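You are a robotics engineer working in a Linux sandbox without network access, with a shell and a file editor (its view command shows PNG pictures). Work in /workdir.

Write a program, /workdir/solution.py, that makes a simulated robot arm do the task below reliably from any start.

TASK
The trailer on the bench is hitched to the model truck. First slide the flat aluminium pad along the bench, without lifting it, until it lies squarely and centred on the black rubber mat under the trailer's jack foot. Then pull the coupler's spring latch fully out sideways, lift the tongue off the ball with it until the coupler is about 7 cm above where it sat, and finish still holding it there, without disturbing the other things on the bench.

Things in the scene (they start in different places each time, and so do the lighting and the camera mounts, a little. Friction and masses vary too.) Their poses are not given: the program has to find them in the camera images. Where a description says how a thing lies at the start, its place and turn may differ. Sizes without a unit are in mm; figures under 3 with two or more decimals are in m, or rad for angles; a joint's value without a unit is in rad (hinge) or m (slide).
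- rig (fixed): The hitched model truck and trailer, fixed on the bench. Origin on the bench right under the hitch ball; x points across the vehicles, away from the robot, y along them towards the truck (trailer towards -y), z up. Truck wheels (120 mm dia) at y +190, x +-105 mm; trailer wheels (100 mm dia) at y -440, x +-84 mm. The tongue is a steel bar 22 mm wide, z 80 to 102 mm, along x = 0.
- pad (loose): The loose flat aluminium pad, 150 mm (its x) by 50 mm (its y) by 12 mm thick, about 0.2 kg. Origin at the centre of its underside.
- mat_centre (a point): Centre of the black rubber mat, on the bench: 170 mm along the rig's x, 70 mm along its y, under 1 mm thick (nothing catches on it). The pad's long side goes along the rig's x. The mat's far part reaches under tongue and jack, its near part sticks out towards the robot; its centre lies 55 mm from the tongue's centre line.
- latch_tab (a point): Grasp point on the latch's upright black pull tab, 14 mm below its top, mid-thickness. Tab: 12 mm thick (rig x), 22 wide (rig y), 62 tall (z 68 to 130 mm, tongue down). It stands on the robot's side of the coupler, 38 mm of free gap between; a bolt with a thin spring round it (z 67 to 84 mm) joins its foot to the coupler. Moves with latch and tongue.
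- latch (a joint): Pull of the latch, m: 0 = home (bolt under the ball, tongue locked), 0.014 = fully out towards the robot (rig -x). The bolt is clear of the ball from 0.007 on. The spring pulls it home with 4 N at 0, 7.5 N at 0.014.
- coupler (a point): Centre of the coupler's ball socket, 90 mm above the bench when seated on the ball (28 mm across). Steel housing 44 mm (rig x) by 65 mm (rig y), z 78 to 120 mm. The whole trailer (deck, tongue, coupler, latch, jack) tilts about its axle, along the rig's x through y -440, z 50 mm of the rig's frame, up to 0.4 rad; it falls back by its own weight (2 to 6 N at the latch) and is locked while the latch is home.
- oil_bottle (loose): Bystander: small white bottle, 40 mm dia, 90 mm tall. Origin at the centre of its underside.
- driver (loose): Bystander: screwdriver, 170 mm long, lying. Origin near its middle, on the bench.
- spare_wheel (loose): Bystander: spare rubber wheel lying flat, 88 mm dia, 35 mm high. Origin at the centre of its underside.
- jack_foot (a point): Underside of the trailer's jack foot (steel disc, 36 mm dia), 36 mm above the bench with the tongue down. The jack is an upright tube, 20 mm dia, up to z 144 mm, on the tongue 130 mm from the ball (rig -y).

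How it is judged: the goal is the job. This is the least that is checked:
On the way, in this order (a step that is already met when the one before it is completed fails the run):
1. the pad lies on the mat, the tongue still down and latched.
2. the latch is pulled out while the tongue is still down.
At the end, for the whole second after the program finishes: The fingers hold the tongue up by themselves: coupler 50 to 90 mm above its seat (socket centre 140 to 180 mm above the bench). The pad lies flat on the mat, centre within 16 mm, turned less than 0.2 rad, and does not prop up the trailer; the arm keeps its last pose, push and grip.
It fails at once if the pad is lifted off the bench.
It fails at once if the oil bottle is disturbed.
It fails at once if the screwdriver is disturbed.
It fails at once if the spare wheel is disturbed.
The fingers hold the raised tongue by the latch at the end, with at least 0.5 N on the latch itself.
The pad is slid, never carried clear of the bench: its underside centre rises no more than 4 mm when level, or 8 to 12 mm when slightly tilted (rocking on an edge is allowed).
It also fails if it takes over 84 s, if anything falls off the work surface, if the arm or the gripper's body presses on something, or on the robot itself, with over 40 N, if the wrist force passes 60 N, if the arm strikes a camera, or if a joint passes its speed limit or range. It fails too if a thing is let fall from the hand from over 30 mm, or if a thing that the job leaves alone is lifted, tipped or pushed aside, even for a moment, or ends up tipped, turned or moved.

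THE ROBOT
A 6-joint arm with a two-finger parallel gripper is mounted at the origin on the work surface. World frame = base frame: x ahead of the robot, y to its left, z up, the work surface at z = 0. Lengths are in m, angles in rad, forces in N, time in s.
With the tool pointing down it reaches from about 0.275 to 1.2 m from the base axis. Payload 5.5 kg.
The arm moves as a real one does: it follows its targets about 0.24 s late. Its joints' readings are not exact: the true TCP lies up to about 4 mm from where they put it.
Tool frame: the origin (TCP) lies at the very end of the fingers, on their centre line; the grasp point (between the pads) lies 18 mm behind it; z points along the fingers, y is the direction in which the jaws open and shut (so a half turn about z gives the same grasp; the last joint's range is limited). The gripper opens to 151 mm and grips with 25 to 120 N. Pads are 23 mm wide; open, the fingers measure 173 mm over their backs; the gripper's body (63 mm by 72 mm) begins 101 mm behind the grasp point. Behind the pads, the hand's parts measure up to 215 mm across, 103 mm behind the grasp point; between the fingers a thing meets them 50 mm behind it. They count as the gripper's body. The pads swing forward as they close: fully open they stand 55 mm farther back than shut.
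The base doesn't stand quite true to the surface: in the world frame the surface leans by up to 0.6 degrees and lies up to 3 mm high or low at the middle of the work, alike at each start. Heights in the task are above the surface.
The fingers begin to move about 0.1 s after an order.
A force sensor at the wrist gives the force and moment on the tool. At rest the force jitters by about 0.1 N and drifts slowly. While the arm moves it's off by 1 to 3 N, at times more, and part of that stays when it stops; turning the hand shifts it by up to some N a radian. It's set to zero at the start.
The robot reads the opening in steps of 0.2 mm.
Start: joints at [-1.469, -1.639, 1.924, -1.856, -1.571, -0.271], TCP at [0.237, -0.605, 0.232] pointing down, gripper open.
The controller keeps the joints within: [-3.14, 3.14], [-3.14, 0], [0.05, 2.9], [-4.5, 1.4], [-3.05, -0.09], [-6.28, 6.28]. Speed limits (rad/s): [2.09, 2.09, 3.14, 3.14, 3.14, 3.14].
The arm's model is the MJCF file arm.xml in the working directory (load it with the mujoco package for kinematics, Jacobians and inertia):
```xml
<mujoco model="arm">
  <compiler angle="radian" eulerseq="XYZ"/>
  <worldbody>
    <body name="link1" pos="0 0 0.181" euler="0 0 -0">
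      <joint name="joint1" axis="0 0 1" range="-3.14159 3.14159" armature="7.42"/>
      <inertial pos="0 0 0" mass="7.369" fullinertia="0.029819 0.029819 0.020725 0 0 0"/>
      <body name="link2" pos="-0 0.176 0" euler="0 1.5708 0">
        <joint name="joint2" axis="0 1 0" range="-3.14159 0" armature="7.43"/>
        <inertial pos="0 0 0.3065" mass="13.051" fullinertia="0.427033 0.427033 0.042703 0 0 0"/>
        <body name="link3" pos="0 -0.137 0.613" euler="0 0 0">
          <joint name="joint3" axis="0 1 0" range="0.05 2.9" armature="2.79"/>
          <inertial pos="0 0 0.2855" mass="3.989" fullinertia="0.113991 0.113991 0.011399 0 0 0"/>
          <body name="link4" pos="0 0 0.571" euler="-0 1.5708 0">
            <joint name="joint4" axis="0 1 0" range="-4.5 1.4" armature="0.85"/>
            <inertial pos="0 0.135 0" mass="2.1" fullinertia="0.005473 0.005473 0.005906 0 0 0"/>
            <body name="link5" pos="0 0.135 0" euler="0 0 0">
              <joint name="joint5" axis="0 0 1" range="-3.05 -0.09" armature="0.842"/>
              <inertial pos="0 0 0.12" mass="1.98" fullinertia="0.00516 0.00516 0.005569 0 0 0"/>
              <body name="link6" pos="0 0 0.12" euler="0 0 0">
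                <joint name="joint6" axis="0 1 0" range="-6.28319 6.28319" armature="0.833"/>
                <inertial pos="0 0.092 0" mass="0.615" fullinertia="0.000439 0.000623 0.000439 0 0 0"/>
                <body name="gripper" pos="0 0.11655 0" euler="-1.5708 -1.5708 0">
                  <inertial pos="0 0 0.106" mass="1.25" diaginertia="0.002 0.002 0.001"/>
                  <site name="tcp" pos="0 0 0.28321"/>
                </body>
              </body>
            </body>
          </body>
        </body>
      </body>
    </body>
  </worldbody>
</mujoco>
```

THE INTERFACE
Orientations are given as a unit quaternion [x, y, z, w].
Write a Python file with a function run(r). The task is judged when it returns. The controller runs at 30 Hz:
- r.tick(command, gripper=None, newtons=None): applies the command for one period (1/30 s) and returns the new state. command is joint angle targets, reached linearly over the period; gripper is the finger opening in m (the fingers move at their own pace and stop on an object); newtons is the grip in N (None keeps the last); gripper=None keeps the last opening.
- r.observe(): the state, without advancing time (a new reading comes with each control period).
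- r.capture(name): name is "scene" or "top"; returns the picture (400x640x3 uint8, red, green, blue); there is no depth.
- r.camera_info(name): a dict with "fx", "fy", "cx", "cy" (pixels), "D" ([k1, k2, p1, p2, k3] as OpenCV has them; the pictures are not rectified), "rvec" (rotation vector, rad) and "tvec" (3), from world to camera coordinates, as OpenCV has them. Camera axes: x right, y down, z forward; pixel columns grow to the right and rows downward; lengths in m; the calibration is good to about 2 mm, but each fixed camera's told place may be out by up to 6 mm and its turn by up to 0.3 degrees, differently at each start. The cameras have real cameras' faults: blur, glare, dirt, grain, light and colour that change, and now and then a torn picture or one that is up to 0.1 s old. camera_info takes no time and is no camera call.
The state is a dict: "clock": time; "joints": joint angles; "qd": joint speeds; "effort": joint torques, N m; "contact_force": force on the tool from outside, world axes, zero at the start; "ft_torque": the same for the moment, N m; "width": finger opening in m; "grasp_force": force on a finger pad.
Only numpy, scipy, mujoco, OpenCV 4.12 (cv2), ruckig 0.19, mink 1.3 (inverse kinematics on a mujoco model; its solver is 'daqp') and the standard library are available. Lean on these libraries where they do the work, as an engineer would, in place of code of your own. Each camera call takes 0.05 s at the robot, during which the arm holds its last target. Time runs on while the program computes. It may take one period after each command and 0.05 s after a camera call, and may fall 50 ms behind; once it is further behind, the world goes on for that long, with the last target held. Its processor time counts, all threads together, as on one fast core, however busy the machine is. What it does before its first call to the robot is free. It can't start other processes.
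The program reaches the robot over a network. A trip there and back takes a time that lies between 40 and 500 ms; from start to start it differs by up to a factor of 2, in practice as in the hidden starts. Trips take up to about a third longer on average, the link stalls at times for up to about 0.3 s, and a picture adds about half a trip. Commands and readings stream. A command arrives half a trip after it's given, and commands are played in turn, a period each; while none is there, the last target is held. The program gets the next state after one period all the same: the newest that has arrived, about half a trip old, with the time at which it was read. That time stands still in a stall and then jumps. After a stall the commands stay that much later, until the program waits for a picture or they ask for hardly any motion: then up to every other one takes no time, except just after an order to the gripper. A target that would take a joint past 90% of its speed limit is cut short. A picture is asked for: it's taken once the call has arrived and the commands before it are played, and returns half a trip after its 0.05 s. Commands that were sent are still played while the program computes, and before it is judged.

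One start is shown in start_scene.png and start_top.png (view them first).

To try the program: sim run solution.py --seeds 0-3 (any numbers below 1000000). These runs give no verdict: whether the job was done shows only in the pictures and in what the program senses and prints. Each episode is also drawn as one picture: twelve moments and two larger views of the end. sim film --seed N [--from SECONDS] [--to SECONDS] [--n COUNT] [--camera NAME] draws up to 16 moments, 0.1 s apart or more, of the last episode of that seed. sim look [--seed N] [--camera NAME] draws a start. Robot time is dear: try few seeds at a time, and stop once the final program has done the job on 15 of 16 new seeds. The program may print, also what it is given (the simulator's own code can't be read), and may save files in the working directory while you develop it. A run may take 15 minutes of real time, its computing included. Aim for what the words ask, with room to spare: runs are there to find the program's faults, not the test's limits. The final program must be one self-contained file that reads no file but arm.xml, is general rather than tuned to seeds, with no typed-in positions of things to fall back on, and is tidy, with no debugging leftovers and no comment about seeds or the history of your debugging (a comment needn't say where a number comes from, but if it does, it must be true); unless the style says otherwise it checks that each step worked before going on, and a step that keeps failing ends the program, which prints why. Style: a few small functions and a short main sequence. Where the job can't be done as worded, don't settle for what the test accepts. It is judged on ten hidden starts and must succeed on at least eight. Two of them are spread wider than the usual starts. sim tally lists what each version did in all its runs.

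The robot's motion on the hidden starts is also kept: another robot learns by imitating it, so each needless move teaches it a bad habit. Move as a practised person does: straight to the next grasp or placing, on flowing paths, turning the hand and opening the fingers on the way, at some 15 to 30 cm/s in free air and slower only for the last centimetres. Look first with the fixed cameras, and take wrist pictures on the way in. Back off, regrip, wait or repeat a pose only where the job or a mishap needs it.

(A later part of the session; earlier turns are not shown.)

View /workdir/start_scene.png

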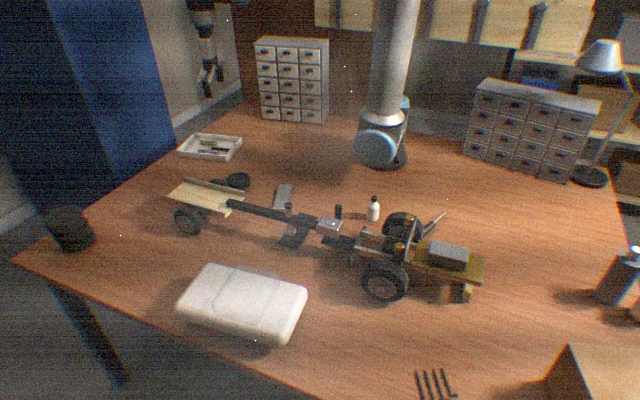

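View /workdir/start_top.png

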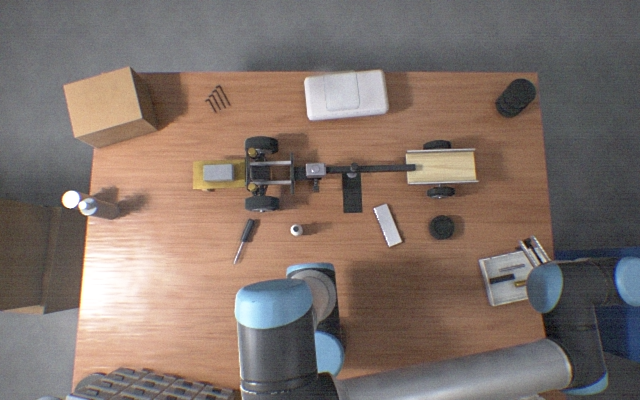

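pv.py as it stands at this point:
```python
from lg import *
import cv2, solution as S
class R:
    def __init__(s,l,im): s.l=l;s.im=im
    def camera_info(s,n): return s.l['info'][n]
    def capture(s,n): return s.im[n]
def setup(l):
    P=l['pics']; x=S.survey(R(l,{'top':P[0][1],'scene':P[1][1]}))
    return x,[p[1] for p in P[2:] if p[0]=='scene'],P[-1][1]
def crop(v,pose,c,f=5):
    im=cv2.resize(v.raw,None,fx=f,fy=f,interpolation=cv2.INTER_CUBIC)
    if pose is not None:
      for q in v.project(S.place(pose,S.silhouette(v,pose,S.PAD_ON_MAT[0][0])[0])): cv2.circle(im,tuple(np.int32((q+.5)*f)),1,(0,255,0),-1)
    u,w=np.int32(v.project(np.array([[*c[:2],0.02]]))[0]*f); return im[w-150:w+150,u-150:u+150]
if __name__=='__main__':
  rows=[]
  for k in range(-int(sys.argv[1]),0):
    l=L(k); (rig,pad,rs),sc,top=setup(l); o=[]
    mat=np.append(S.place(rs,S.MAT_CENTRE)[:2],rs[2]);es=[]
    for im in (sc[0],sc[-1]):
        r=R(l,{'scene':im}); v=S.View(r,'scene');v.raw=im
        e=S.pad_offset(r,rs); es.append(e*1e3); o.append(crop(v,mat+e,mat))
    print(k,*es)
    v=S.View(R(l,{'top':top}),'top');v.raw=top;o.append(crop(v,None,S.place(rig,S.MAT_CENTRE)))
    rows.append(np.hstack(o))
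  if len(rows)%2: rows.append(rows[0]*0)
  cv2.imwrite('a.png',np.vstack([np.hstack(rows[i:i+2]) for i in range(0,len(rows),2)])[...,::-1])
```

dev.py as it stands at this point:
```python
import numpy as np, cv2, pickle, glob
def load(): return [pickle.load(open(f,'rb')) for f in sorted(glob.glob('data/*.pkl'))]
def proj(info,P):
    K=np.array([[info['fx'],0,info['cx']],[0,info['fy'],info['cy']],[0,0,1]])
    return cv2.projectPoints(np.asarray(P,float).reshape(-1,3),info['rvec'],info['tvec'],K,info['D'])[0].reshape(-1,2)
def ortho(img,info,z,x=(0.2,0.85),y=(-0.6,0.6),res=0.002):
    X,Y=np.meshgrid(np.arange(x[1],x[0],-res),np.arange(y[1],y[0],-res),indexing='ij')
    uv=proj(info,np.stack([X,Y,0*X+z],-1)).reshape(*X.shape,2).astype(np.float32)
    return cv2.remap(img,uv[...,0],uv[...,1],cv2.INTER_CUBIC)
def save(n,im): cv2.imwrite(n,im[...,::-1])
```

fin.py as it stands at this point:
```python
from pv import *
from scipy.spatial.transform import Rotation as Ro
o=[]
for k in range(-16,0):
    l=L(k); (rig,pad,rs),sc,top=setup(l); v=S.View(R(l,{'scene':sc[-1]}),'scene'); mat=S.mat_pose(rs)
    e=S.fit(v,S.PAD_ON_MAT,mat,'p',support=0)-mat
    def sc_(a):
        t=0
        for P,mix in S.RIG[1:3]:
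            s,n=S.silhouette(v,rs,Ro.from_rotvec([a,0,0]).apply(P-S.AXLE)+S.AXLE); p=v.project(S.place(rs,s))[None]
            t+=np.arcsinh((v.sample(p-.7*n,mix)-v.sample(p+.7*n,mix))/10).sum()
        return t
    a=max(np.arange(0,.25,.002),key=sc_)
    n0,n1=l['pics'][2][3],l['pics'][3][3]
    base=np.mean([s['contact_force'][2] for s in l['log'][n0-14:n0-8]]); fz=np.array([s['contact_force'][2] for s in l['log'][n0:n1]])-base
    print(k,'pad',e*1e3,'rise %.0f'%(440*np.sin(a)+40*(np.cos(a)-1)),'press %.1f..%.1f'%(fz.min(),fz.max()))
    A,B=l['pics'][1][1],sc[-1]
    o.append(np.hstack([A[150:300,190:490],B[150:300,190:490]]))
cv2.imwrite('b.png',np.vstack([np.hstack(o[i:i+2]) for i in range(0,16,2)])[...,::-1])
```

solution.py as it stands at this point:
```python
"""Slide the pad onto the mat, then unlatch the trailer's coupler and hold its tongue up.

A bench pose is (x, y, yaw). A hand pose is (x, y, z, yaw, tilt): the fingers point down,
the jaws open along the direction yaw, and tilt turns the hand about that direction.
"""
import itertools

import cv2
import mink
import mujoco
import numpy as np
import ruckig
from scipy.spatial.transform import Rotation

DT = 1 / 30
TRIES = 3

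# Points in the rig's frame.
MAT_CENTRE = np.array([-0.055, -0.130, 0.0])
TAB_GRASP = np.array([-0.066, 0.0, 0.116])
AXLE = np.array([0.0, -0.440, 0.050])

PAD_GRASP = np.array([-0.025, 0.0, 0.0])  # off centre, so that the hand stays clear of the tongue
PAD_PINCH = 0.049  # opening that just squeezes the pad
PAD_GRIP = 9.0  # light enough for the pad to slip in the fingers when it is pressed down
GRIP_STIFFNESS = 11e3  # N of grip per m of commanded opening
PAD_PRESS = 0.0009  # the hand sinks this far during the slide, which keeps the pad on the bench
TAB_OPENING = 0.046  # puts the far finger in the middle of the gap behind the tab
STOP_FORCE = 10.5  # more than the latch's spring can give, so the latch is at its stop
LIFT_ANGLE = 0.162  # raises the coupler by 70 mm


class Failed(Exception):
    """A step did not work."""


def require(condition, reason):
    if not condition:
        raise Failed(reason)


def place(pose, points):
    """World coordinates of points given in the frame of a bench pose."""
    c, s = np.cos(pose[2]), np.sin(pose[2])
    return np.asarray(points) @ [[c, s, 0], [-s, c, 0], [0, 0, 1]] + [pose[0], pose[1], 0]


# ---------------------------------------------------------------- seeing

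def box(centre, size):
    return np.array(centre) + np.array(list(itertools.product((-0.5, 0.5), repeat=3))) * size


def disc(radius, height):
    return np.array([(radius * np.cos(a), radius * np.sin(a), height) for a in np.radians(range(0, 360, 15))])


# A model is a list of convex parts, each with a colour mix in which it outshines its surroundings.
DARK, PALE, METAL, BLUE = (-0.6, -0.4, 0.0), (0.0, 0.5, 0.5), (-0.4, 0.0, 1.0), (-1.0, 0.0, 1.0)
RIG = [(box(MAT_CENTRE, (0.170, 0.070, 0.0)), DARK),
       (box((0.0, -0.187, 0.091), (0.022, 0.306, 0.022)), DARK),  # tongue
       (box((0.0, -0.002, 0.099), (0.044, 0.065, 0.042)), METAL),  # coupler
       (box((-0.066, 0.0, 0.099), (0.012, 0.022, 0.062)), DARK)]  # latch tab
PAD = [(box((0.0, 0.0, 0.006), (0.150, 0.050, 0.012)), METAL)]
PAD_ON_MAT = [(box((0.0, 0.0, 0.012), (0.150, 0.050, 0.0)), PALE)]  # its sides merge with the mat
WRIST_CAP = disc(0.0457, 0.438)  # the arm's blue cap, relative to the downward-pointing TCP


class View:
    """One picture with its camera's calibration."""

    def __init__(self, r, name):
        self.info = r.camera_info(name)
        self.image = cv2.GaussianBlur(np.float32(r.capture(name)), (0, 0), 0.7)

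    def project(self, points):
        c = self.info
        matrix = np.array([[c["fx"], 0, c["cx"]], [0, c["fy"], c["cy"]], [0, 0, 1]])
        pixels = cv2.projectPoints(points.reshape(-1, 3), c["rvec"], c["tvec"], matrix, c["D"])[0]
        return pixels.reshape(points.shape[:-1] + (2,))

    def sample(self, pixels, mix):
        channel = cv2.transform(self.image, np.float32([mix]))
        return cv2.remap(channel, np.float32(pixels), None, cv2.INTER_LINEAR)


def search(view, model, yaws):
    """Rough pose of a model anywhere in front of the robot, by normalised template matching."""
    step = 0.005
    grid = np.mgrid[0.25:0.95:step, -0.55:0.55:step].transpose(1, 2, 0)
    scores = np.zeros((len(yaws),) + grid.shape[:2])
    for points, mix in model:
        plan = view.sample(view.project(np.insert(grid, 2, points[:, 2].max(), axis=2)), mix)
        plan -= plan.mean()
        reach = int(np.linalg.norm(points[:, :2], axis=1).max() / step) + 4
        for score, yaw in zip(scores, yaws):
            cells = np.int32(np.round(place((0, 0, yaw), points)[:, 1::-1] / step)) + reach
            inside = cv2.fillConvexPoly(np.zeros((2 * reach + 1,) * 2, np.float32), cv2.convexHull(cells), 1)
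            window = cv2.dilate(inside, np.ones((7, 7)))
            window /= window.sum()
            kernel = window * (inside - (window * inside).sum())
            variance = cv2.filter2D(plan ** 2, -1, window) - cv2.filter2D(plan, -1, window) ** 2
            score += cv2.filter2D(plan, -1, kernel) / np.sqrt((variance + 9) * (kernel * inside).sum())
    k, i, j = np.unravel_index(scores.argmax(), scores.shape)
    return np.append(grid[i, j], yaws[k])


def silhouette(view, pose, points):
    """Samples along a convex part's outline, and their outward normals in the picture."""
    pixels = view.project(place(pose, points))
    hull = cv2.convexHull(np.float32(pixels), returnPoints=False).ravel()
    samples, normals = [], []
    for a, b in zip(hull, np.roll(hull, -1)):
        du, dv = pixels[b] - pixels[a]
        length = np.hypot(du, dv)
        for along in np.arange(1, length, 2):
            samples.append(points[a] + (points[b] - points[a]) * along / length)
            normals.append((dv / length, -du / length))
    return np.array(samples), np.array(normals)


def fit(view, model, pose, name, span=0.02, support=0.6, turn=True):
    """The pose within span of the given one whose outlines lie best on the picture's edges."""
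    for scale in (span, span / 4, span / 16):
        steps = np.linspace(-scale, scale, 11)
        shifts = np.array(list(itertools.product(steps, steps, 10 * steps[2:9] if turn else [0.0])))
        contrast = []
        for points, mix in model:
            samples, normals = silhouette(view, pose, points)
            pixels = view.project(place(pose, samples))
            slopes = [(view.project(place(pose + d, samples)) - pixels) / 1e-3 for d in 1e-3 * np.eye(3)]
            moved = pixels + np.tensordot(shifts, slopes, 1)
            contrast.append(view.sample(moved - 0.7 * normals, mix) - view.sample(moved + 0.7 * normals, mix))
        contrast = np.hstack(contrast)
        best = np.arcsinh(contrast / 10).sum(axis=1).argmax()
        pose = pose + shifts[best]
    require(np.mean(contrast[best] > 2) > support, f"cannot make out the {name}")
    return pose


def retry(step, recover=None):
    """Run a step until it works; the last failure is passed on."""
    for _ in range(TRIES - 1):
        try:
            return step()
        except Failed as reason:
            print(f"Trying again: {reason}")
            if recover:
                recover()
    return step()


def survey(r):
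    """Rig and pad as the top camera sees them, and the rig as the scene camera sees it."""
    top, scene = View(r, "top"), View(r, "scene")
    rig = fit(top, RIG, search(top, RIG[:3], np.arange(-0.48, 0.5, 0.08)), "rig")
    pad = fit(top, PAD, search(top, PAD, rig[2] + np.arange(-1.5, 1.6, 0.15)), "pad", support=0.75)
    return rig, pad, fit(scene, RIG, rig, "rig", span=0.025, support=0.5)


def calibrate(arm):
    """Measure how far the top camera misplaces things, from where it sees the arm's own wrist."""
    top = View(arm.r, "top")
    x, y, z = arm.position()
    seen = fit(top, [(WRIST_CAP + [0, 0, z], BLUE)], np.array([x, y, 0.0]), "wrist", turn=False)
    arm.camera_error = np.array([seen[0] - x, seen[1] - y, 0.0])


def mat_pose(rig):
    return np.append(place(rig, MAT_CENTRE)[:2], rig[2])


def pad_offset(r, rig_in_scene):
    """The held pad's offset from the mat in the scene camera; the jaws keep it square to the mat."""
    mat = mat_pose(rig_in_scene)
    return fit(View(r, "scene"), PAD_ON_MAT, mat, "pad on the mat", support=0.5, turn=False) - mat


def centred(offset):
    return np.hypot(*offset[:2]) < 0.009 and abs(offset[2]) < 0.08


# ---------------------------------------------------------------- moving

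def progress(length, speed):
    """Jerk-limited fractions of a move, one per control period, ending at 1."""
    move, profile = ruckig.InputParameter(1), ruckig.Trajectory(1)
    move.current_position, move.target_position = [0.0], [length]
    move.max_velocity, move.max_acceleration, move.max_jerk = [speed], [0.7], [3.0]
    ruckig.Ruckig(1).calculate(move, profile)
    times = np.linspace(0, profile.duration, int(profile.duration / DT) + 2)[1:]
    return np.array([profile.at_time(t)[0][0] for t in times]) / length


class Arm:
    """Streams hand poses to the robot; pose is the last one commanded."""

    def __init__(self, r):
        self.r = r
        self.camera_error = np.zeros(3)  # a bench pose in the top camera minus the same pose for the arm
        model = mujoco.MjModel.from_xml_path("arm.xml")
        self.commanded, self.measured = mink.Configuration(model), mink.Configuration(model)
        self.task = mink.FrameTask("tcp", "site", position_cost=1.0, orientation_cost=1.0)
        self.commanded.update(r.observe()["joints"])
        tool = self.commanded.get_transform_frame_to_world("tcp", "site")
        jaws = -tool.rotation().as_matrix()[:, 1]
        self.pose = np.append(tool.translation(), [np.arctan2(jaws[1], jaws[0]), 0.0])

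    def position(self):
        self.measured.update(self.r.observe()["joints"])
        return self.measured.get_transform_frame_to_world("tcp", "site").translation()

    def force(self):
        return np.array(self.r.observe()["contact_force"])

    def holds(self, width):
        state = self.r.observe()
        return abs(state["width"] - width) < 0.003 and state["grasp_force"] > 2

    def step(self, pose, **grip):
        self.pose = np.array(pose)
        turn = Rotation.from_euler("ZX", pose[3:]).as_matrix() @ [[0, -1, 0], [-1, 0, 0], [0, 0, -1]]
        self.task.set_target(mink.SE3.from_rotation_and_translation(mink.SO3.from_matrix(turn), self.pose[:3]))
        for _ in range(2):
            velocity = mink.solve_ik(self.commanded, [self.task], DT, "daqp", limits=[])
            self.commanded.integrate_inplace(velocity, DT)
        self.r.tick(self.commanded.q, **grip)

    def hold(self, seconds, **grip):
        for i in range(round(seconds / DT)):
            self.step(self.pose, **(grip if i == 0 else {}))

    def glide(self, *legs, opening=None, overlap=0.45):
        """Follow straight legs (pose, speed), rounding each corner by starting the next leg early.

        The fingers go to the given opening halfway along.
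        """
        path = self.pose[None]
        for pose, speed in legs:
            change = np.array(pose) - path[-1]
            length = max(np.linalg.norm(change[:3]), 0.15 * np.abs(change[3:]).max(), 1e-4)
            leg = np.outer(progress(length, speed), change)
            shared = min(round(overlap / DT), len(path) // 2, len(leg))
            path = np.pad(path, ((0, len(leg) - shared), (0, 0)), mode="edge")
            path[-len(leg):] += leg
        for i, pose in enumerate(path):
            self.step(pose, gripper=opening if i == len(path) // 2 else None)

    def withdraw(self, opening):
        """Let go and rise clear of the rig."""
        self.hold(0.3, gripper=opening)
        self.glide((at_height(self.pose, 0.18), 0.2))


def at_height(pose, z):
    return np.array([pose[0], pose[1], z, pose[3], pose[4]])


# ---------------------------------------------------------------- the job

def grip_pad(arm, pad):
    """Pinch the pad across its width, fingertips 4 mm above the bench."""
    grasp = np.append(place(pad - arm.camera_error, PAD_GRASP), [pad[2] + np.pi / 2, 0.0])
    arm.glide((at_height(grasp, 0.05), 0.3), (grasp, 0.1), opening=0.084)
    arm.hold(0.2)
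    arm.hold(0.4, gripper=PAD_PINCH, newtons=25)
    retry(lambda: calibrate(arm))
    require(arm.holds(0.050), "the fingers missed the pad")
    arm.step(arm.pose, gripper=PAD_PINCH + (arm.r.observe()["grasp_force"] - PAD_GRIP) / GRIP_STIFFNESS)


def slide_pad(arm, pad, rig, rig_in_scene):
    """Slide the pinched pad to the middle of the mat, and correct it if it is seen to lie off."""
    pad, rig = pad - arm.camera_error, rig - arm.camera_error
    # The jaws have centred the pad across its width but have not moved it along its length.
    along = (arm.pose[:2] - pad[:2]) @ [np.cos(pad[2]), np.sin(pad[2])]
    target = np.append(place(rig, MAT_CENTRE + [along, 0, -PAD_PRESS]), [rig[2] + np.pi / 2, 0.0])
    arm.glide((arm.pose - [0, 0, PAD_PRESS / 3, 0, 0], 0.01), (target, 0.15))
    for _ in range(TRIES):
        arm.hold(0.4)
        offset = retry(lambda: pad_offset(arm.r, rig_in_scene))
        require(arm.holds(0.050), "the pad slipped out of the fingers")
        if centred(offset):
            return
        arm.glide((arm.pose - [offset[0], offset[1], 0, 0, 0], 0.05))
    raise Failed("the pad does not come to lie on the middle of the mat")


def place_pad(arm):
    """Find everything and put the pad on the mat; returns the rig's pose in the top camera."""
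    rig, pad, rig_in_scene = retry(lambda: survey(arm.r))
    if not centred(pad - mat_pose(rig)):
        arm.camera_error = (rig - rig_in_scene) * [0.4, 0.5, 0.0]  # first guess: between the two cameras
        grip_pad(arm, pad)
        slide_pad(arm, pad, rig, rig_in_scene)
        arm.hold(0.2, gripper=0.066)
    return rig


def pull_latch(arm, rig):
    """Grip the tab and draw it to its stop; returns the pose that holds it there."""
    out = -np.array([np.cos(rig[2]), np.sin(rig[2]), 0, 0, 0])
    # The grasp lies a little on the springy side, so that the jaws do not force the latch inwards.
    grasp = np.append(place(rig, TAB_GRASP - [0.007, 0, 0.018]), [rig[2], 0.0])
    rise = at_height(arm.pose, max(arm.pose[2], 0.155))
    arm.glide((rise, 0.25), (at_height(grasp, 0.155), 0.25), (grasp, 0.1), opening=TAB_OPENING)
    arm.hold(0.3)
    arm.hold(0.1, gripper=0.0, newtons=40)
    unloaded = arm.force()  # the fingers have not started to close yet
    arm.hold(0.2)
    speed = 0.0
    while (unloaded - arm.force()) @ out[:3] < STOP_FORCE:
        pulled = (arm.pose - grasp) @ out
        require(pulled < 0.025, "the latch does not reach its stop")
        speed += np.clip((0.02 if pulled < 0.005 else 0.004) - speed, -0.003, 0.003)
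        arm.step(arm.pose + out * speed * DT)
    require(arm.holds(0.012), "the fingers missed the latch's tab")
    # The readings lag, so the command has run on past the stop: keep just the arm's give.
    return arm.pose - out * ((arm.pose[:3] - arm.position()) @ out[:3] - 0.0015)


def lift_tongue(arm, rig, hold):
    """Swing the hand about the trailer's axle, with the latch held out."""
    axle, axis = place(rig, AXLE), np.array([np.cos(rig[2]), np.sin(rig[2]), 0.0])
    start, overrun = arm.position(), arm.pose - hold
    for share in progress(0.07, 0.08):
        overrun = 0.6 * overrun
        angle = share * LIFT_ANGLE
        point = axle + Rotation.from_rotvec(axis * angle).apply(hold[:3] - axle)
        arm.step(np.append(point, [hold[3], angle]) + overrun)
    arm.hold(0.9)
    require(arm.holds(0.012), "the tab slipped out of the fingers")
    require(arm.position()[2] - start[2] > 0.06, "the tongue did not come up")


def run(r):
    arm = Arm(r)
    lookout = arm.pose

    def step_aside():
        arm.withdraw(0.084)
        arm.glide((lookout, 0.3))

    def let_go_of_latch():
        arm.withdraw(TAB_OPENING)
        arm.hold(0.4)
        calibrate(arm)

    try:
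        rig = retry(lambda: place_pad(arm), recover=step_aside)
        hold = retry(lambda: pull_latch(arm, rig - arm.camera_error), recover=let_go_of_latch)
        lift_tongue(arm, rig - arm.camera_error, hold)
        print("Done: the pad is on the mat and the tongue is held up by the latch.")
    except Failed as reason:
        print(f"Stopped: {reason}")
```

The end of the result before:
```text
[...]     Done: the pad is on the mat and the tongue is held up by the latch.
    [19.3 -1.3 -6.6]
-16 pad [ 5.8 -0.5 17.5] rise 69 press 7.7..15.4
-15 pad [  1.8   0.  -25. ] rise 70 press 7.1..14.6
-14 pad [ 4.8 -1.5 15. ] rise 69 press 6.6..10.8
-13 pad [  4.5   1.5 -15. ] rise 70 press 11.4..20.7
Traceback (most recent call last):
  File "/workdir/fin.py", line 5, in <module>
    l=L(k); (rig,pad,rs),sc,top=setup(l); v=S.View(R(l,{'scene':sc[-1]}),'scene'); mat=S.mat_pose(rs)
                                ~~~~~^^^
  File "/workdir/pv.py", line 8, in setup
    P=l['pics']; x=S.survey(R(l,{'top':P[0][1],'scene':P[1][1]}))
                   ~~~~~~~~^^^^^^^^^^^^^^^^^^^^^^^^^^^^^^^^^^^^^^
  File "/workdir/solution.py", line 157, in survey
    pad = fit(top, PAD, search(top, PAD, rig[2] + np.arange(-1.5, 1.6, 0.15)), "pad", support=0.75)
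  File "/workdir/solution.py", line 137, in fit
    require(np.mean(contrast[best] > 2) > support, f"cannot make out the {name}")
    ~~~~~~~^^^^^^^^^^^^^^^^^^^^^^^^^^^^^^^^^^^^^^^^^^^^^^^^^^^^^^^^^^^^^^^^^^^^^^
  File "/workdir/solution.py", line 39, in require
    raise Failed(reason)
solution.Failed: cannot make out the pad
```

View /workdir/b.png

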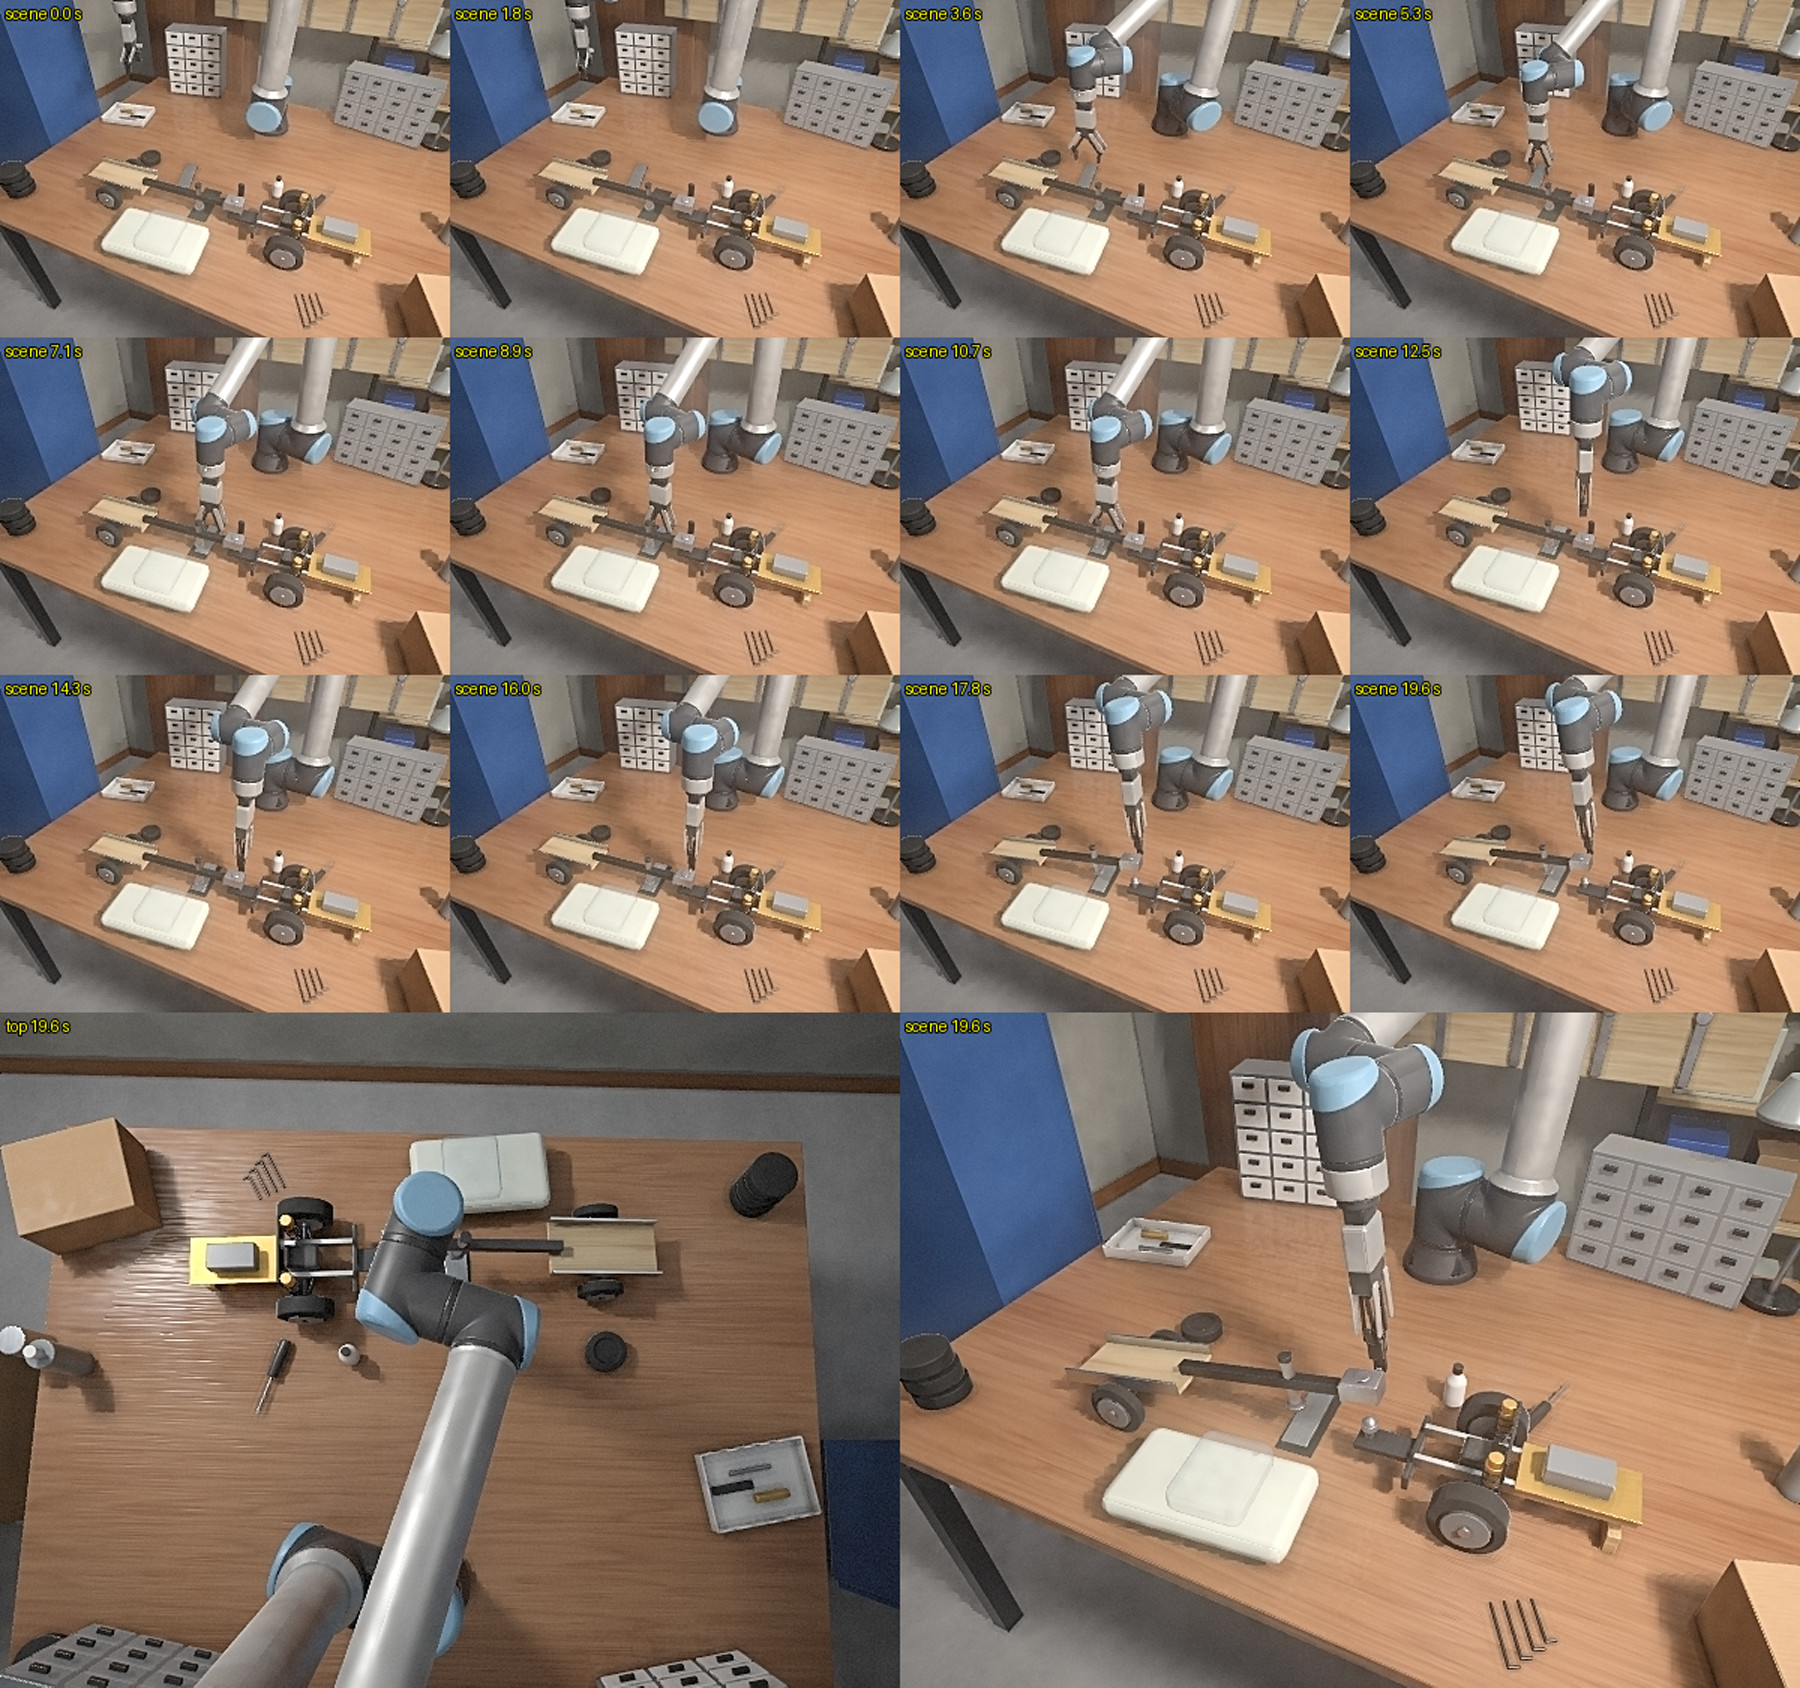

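```bash
cd /workdir; python - <<'E'
from pv import *
l=L(-12); cv2.imwrite('a.png',np.hstack([cv2.resize(l['pics'][i][1][60:300,180:500],None,fx=2.5,fy=2.5) for i in (0,2)])[...,::-1])
E
sed -i "s/l=L(k); (rig/l=L(k); l['pics']=l['pics'][2*(k==-12):]; (rig/" fin.py; python fin.py && python -c "
import cv2;cv2.imwrite('b.png',cv2.resize(cv2.imread('b.png'),None,fx=1.5,fy=1.5,interpolation=cv2.INTER_CUBIC))"
```

View /workdir/a.png

View /workdir/b.png

```text
-16 pad [ 5.8 -0.5 17.5] rise 69 press 7.7..15.4
-15 pad [  1.8   0.  -25. ] rise 70 press 7.1..14.6
-14 pad [ 4.8 -1.5 15. ] rise 69 press 6.6..10.8
-13 pad [  4.5   1.5 -15. ] rise 70 press 11.4..20.7
-12 pad [ 4.2 -0.5 12.5] rise 70 press 7.6..15.7
-11 pad [ 5.2 -1.3  5. ] rise 70 press 11.7..17.5
-10 pad [  4.2  -2.3 -15. ] rise 69 press 7.0..13.4
-9 pad [ 3.   2.3 17.5] rise 70 press 5.8..13.8
-8 pad [  2.5  -1.3 -17.5] rise 70 press 8.0..14.2
-7 pad [ 4.8 -1.3 32.5] rise 71 press 6.0..14.6
-6 pad [ 4.5 -2.5 22.5] rise 70 press 5.0..12.9
-5 pad [ 1.8 -1.3 17.5] rise 70 press 11.9..18.4
-4 pad [ 2.8 -2.3 12.5] rise 70 press 6.0..11.1
-3 pad [  2.2   1.5 -12.5] rise 68 press 7.7..15.2
-2 pad [ 0.5 -2.  12.5] rise 70 press 7.2..15.0
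-1 pad [  2.5  -3.5 -45. ] rise 70 press 6.6..12.5
```

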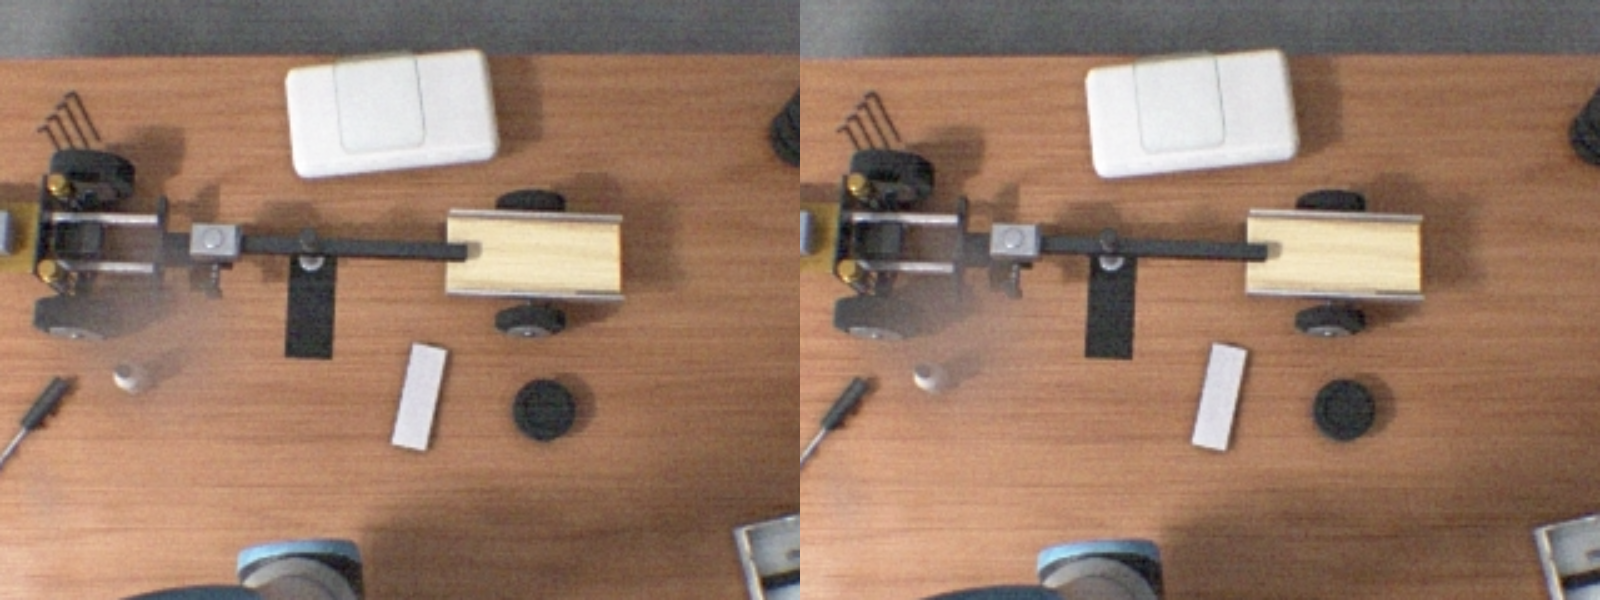

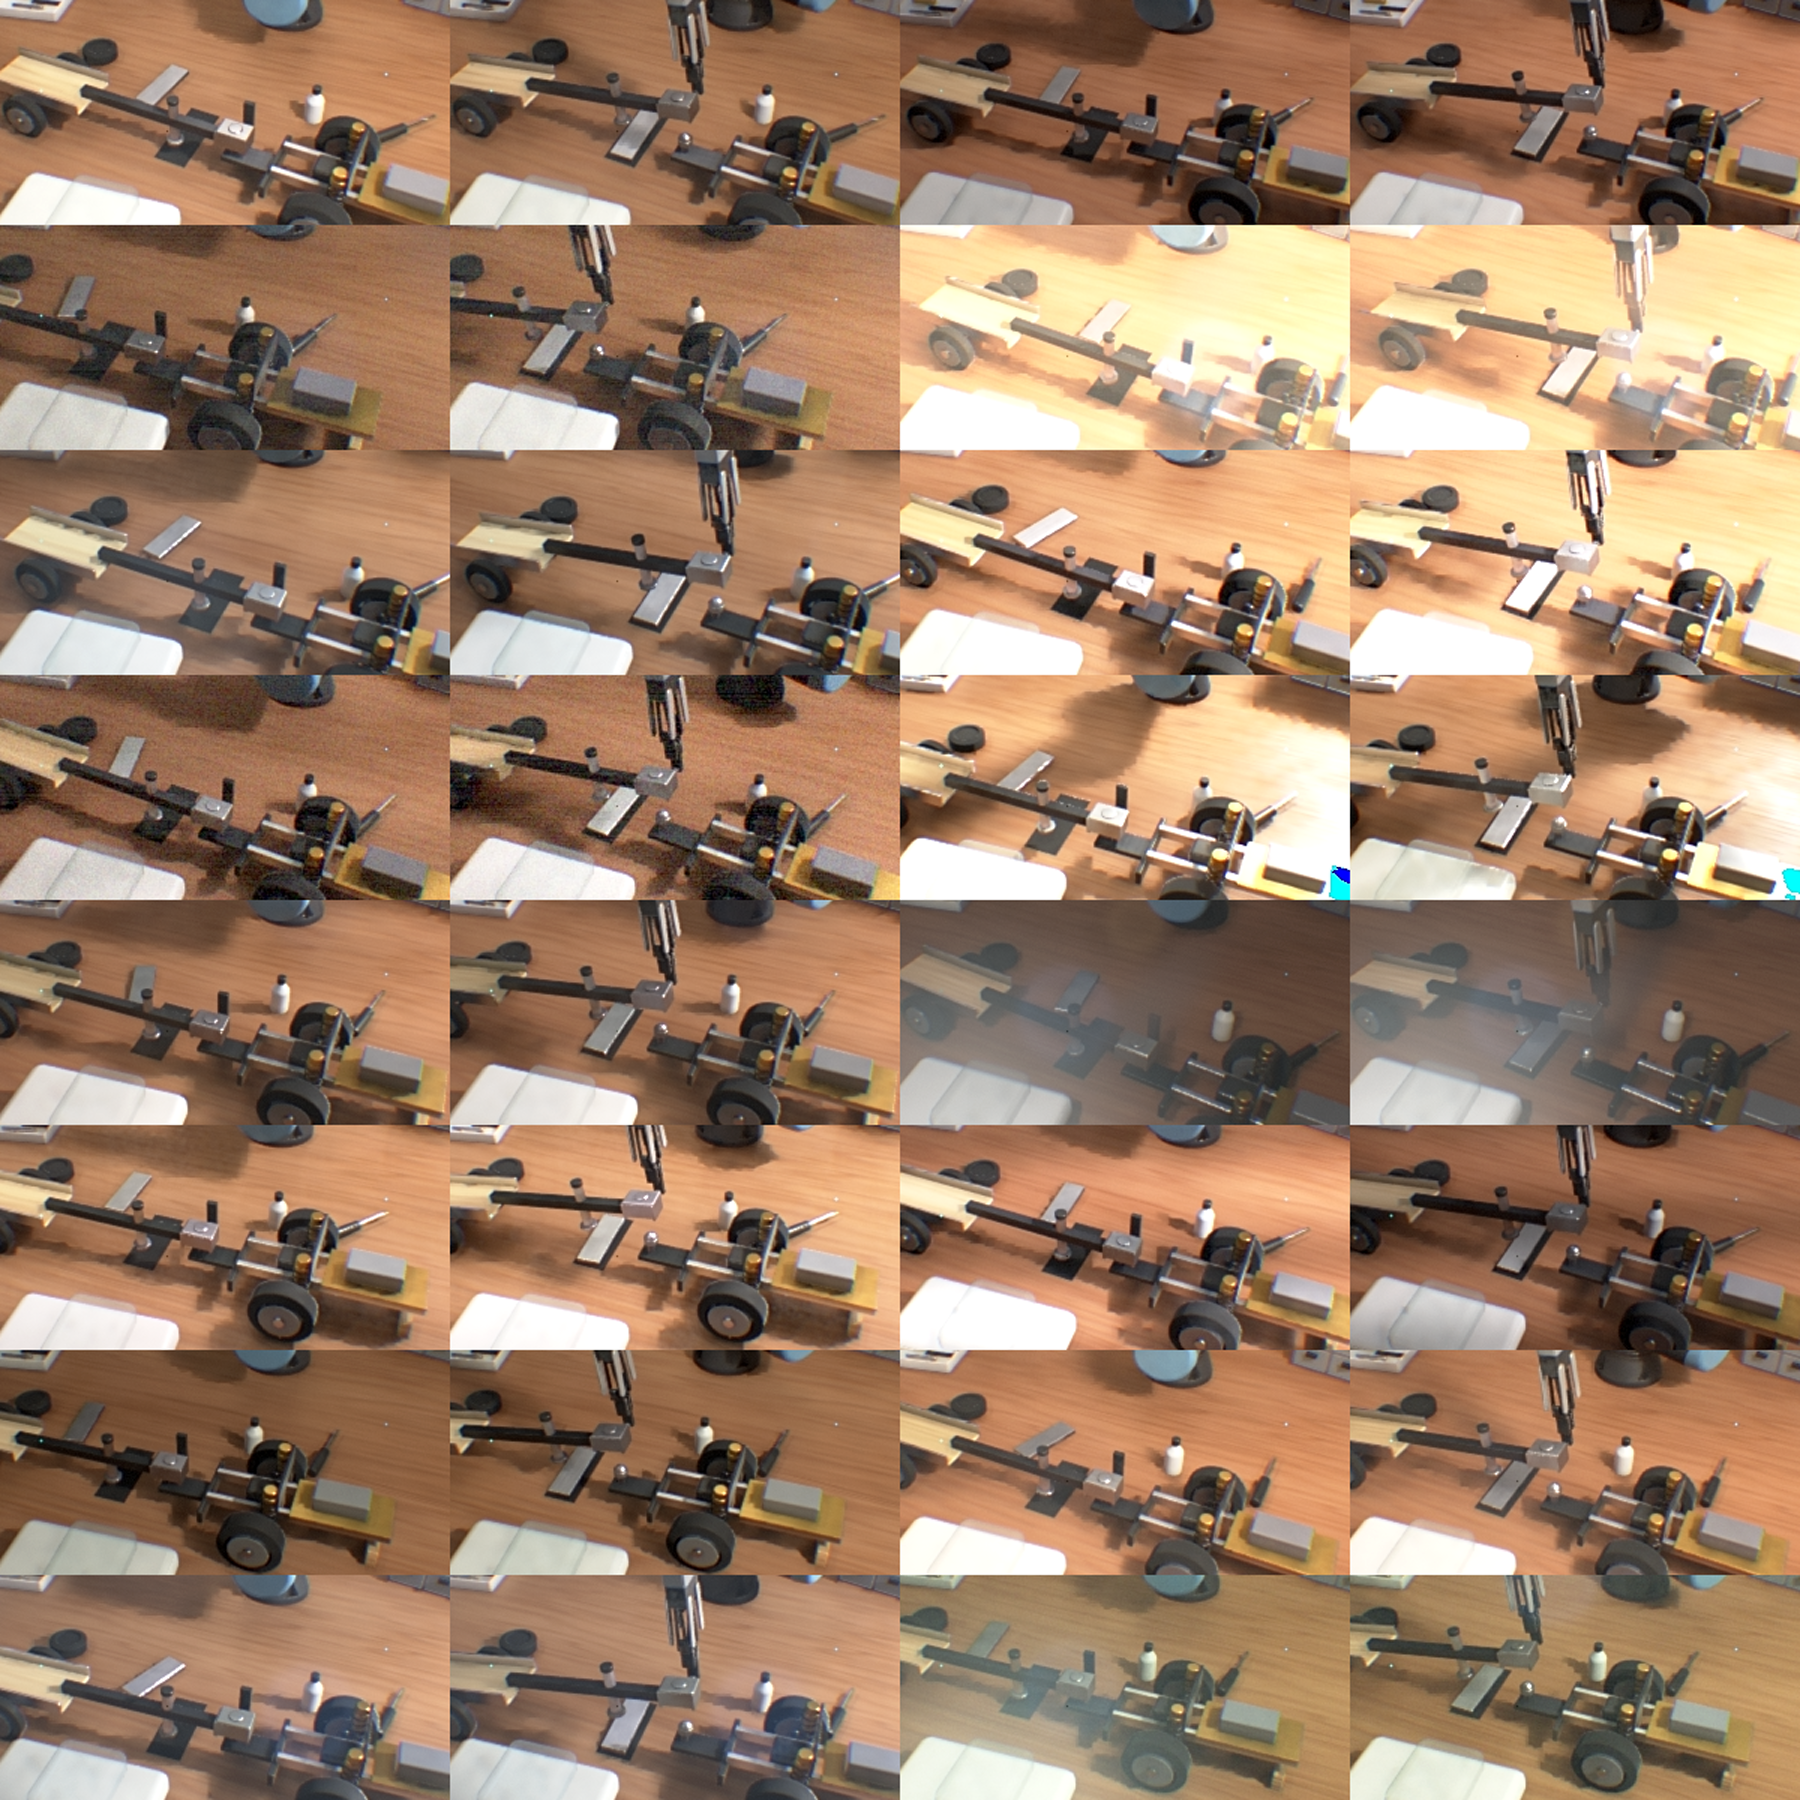

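```bash
cd /workdir; cat > ss.py <<'E'
from pv import *
import dev
src=open('solution.py').read().replace('    k, i, j = np.unravel','    globals()["SC"]=scores.max(0)/len(model)\n    k, i, j = np.unravel')
exec(src,S.__dict__)
ims=[(k,l['info'],l['pics'][0][1]) for k in range(-45,0) for l in [L(k)]]+[(100+k,{'top':d['top_info']},d['top'][1]) for k,d in enumerate(dev.load())]
def two():
    s=S.SC.copy(); i,j=np.unravel_index(s.argmax(),s.shape); a=s[i,j]; s[max(i-20,0):i+20,max(j-20,0):j+20]=-1
    i2,j2=np.unravel_index(s.argmax(),s.shape); return f'{a:.2f} ({250+5*i},{5*j-550}) {s.max():.2f} ({250+5*i2},{5*j2-550})'
for k,info,im in ims:
    v=S.View(R({'info':info},{'top':im}),'top')
    rig=S.search(v,S.RIG[:3],np.arange(-.48,.5,.08)); a=two()
    p=S.search(v,S.PAD,rig[2]+np.arange(-1.5,1.6,.15)); print(k,a,'|',two())
E
python ss.py
```

```text
-45 0.73 (620,115) 0.45 (615,435) | 0.91 (435,-155) 0.72 (645,510)
-44 0.65 (610,80) 0.43 (635,405) | 0.91 (420,-125) 0.70 (250,40)
-43 0.64 (685,80) 0.41 (945,225) | 0.88 (530,-200) 0.66 (720,90)
-42 0.72 (640,195) 0.42 (945,220) | 0.91 (435,-65) 0.67 (250,35)
-41 0.70 (575,5) 0.44 (945,220) | 0.87 (390,-215) 0.66 (625,380)
-40 0.73 (615,0) 0.42 (605,320) | 0.87 (450,-230) 0.76 (250,40)
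-39 0.65 (610,80) 0.43 (635,405) | 0.91 (420,-125) 0.70 (250,40)
-38 0.64 (685,80) 0.41 (945,225) | 0.88 (530,-200) 0.66 (720,90)
-37 0.74 (675,80) 0.43 (695,405) | 0.90 (485,-150) 0.72 (250,35)
-36 0.73 (615,60) 0.55 (945,220) | 0.90 (425,-200) 0.67 (670,440)
-35 0.72 (640,195) 0.42 (945,220) | 0.91 (435,-65) 0.67 (250,35)
-34 0.79 (680,100) 0.41 (945,220) | 0.88 (515,-150) 0.59 (715,475)
-33 0.70 (575,5) 0.44 (945,220) | 0.87 (390,-215) 0.66 (625,380)
-32 0.73 (615,0) 0.42 (605,320) | 0.87 (450,-230) 0.76 (250,40)
-31 0.64 (685,80) 0.41 (945,225) | 0.88 (530,-200) 0.66 (720,90)
-30 0.73 (620,10) 0.43 (615,330) | 0.91 (470,-270) 0.65 (635,385)
-29 0.70 (655,45) 0.43 (675,365) | 0.90 (460,-240) 0.69 (705,420)
-28 0.71 (655,25) 0.50 (945,220) | 0.92 (450,-180) 0.69 (715,410)
-27 0.74 (635,45) 0.37 (655,375) | 0.92 (435,-230) 0.72 (690,430)
-26 0.67 (610,50) 0.34 (635,370) | 0.92 (420,-165) 0.64 (250,35)
-25 0.75 (675,85) 0.42 (945,225) | 0.93 (520,-180) 0.61 (695,480)
-24 0.72 (655,150) 0.47 (945,215) | 0.88 (710,545) 0.87 (470,-90)
-23 0.75 (650,120) 0.45 (945,220) | 0.88 (470,-100) 0.78 (670,515)
-22 0.73 (580,-15) 0.48 (250,75) | 0.91 (405,-275) 0.71 (250,40)
-21 0.70 (640,-35) 0.44 (625,280) | 0.91 (495,-340) 0.76 (655,340)
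-20 0.71 (625,80) 0.55 (945,225) | 0.89 (430,-145) 0.68 (670,465)
-19 0.75 (670,100) 0.46 (250,85) | 0.92 (490,-185) 0.71 (250,50)
-18 0.77 (610,-105) 0.42 (945,215) | 0.90 (445,-400) 0.77 (650,260)
-17 0.67 (625,100) 0.45 (945,215) | 0.91 (465,-205) 0.65 (250,25)
-16 0.66 (615,65) 0.49 (945,215) | 0.88 (425,-180) 0.64 (670,455)
-15 0.75 (590,95) 0.48 (945,225) | 0.90 (420,-165) 0.68 (610,475)
-14 0.67 (680,-65) 0.43 (670,260) | 0.92 (505,-330) 0.64 (700,305)
-13 0.72 (630,165) 0.44 (945,235) | 0.89 (440,-55) 0.68 (675,540)
-12 0.67 (665,145) 0.38 (685,485) | 0.88 (470,-140) 0.84 (720,545)
-11 0.69 (660,85) 0.43 (680,425) | 0.93 (465,-200) 0.71 (705,470)
-10 0.68 (645,30) 0.48 (945,515) | 0.91 (475,-260) 0.64 (690,405)
-9 0.73 (665,70) 0.45 (945,220) | 0.88 (500,-195) 0.59 (685,435)
-8 0.74 (630,20) 0.44 (630,340) | 0.89 (465,-215) 0.62 (655,395)
-7 0.75 (665,95) 0.50 (250,-15) | 0.90 (460,-125) 0.75 (250,20)
-6 0.71 (595,-10) 0.44 (585,310) | 0.91 (405,-265) 0.67 (580,-420)
-5 0.73 (620,55) 0.56 (945,220) | 0.88 (440,-160) 0.71 (640,435)
-4 0.70 (620,-45) 0.42 (615,270) | 0.88 (455,-350) 0.75 (640,330)
-3 0.77 (620,50) 0.47 (945,230) | 0.90 (440,-175) 0.70 (660,435)
-2 0.74 (650,110) 0.49 (945,220) | 0.90 (490,-130) 0.64 (665,-295)
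-1 0.69 (605,-40) 0.48 (945,220) | 0.90 (445,-350) 0.77 (615,330)
100 0.65 (610,80) 0.43 (635,405) | 0.92 (420,-125) 0.70 (250,40)
101 0.64 (685,80) 0.40 (945,225) | 0.88 (530,-200) 0.66 (720,90)
102 0.73 (675,80) 0.44 (695,405) | 0.90 (485,-150) 0.72 (250,35)
103 0.74 (620,115) 0.45 (615,435) | 0.91 (435,-155) 0.72 (645,510)
104 0.73 (615,60) 0.55 (945,220) | 0.90 (425,-200) 0.67 (670,440)
105 0.72 (640,195) 0.42 (945,220) | 0.91 (435,-65) 0.67 (250,35)
106 0.79 (680,100) 0.42 (945,220) | 0.87 (515,-145) 0.59 (715,470)
107 0.70 (575,5) 0.44 (945,220) | 0.87 (390,-215) 0.66 (625,380)
108 0.73 (620,10) 0.43 (615,330) | 0.91 (470,-270) 0.64 (635,385)
109 0.73 (615,0) 0.42 (605,320) | 0.87 (450,-225) 0.76 (250,40)
110 0.70 (655,45) 0.43 (675,365) | 0.90 (460,-240) 0.69 (705,420)
111 0.75 (655,25) 0.47 (945,215) | 0.92 (455,-180) 0.59 (670,70)
```

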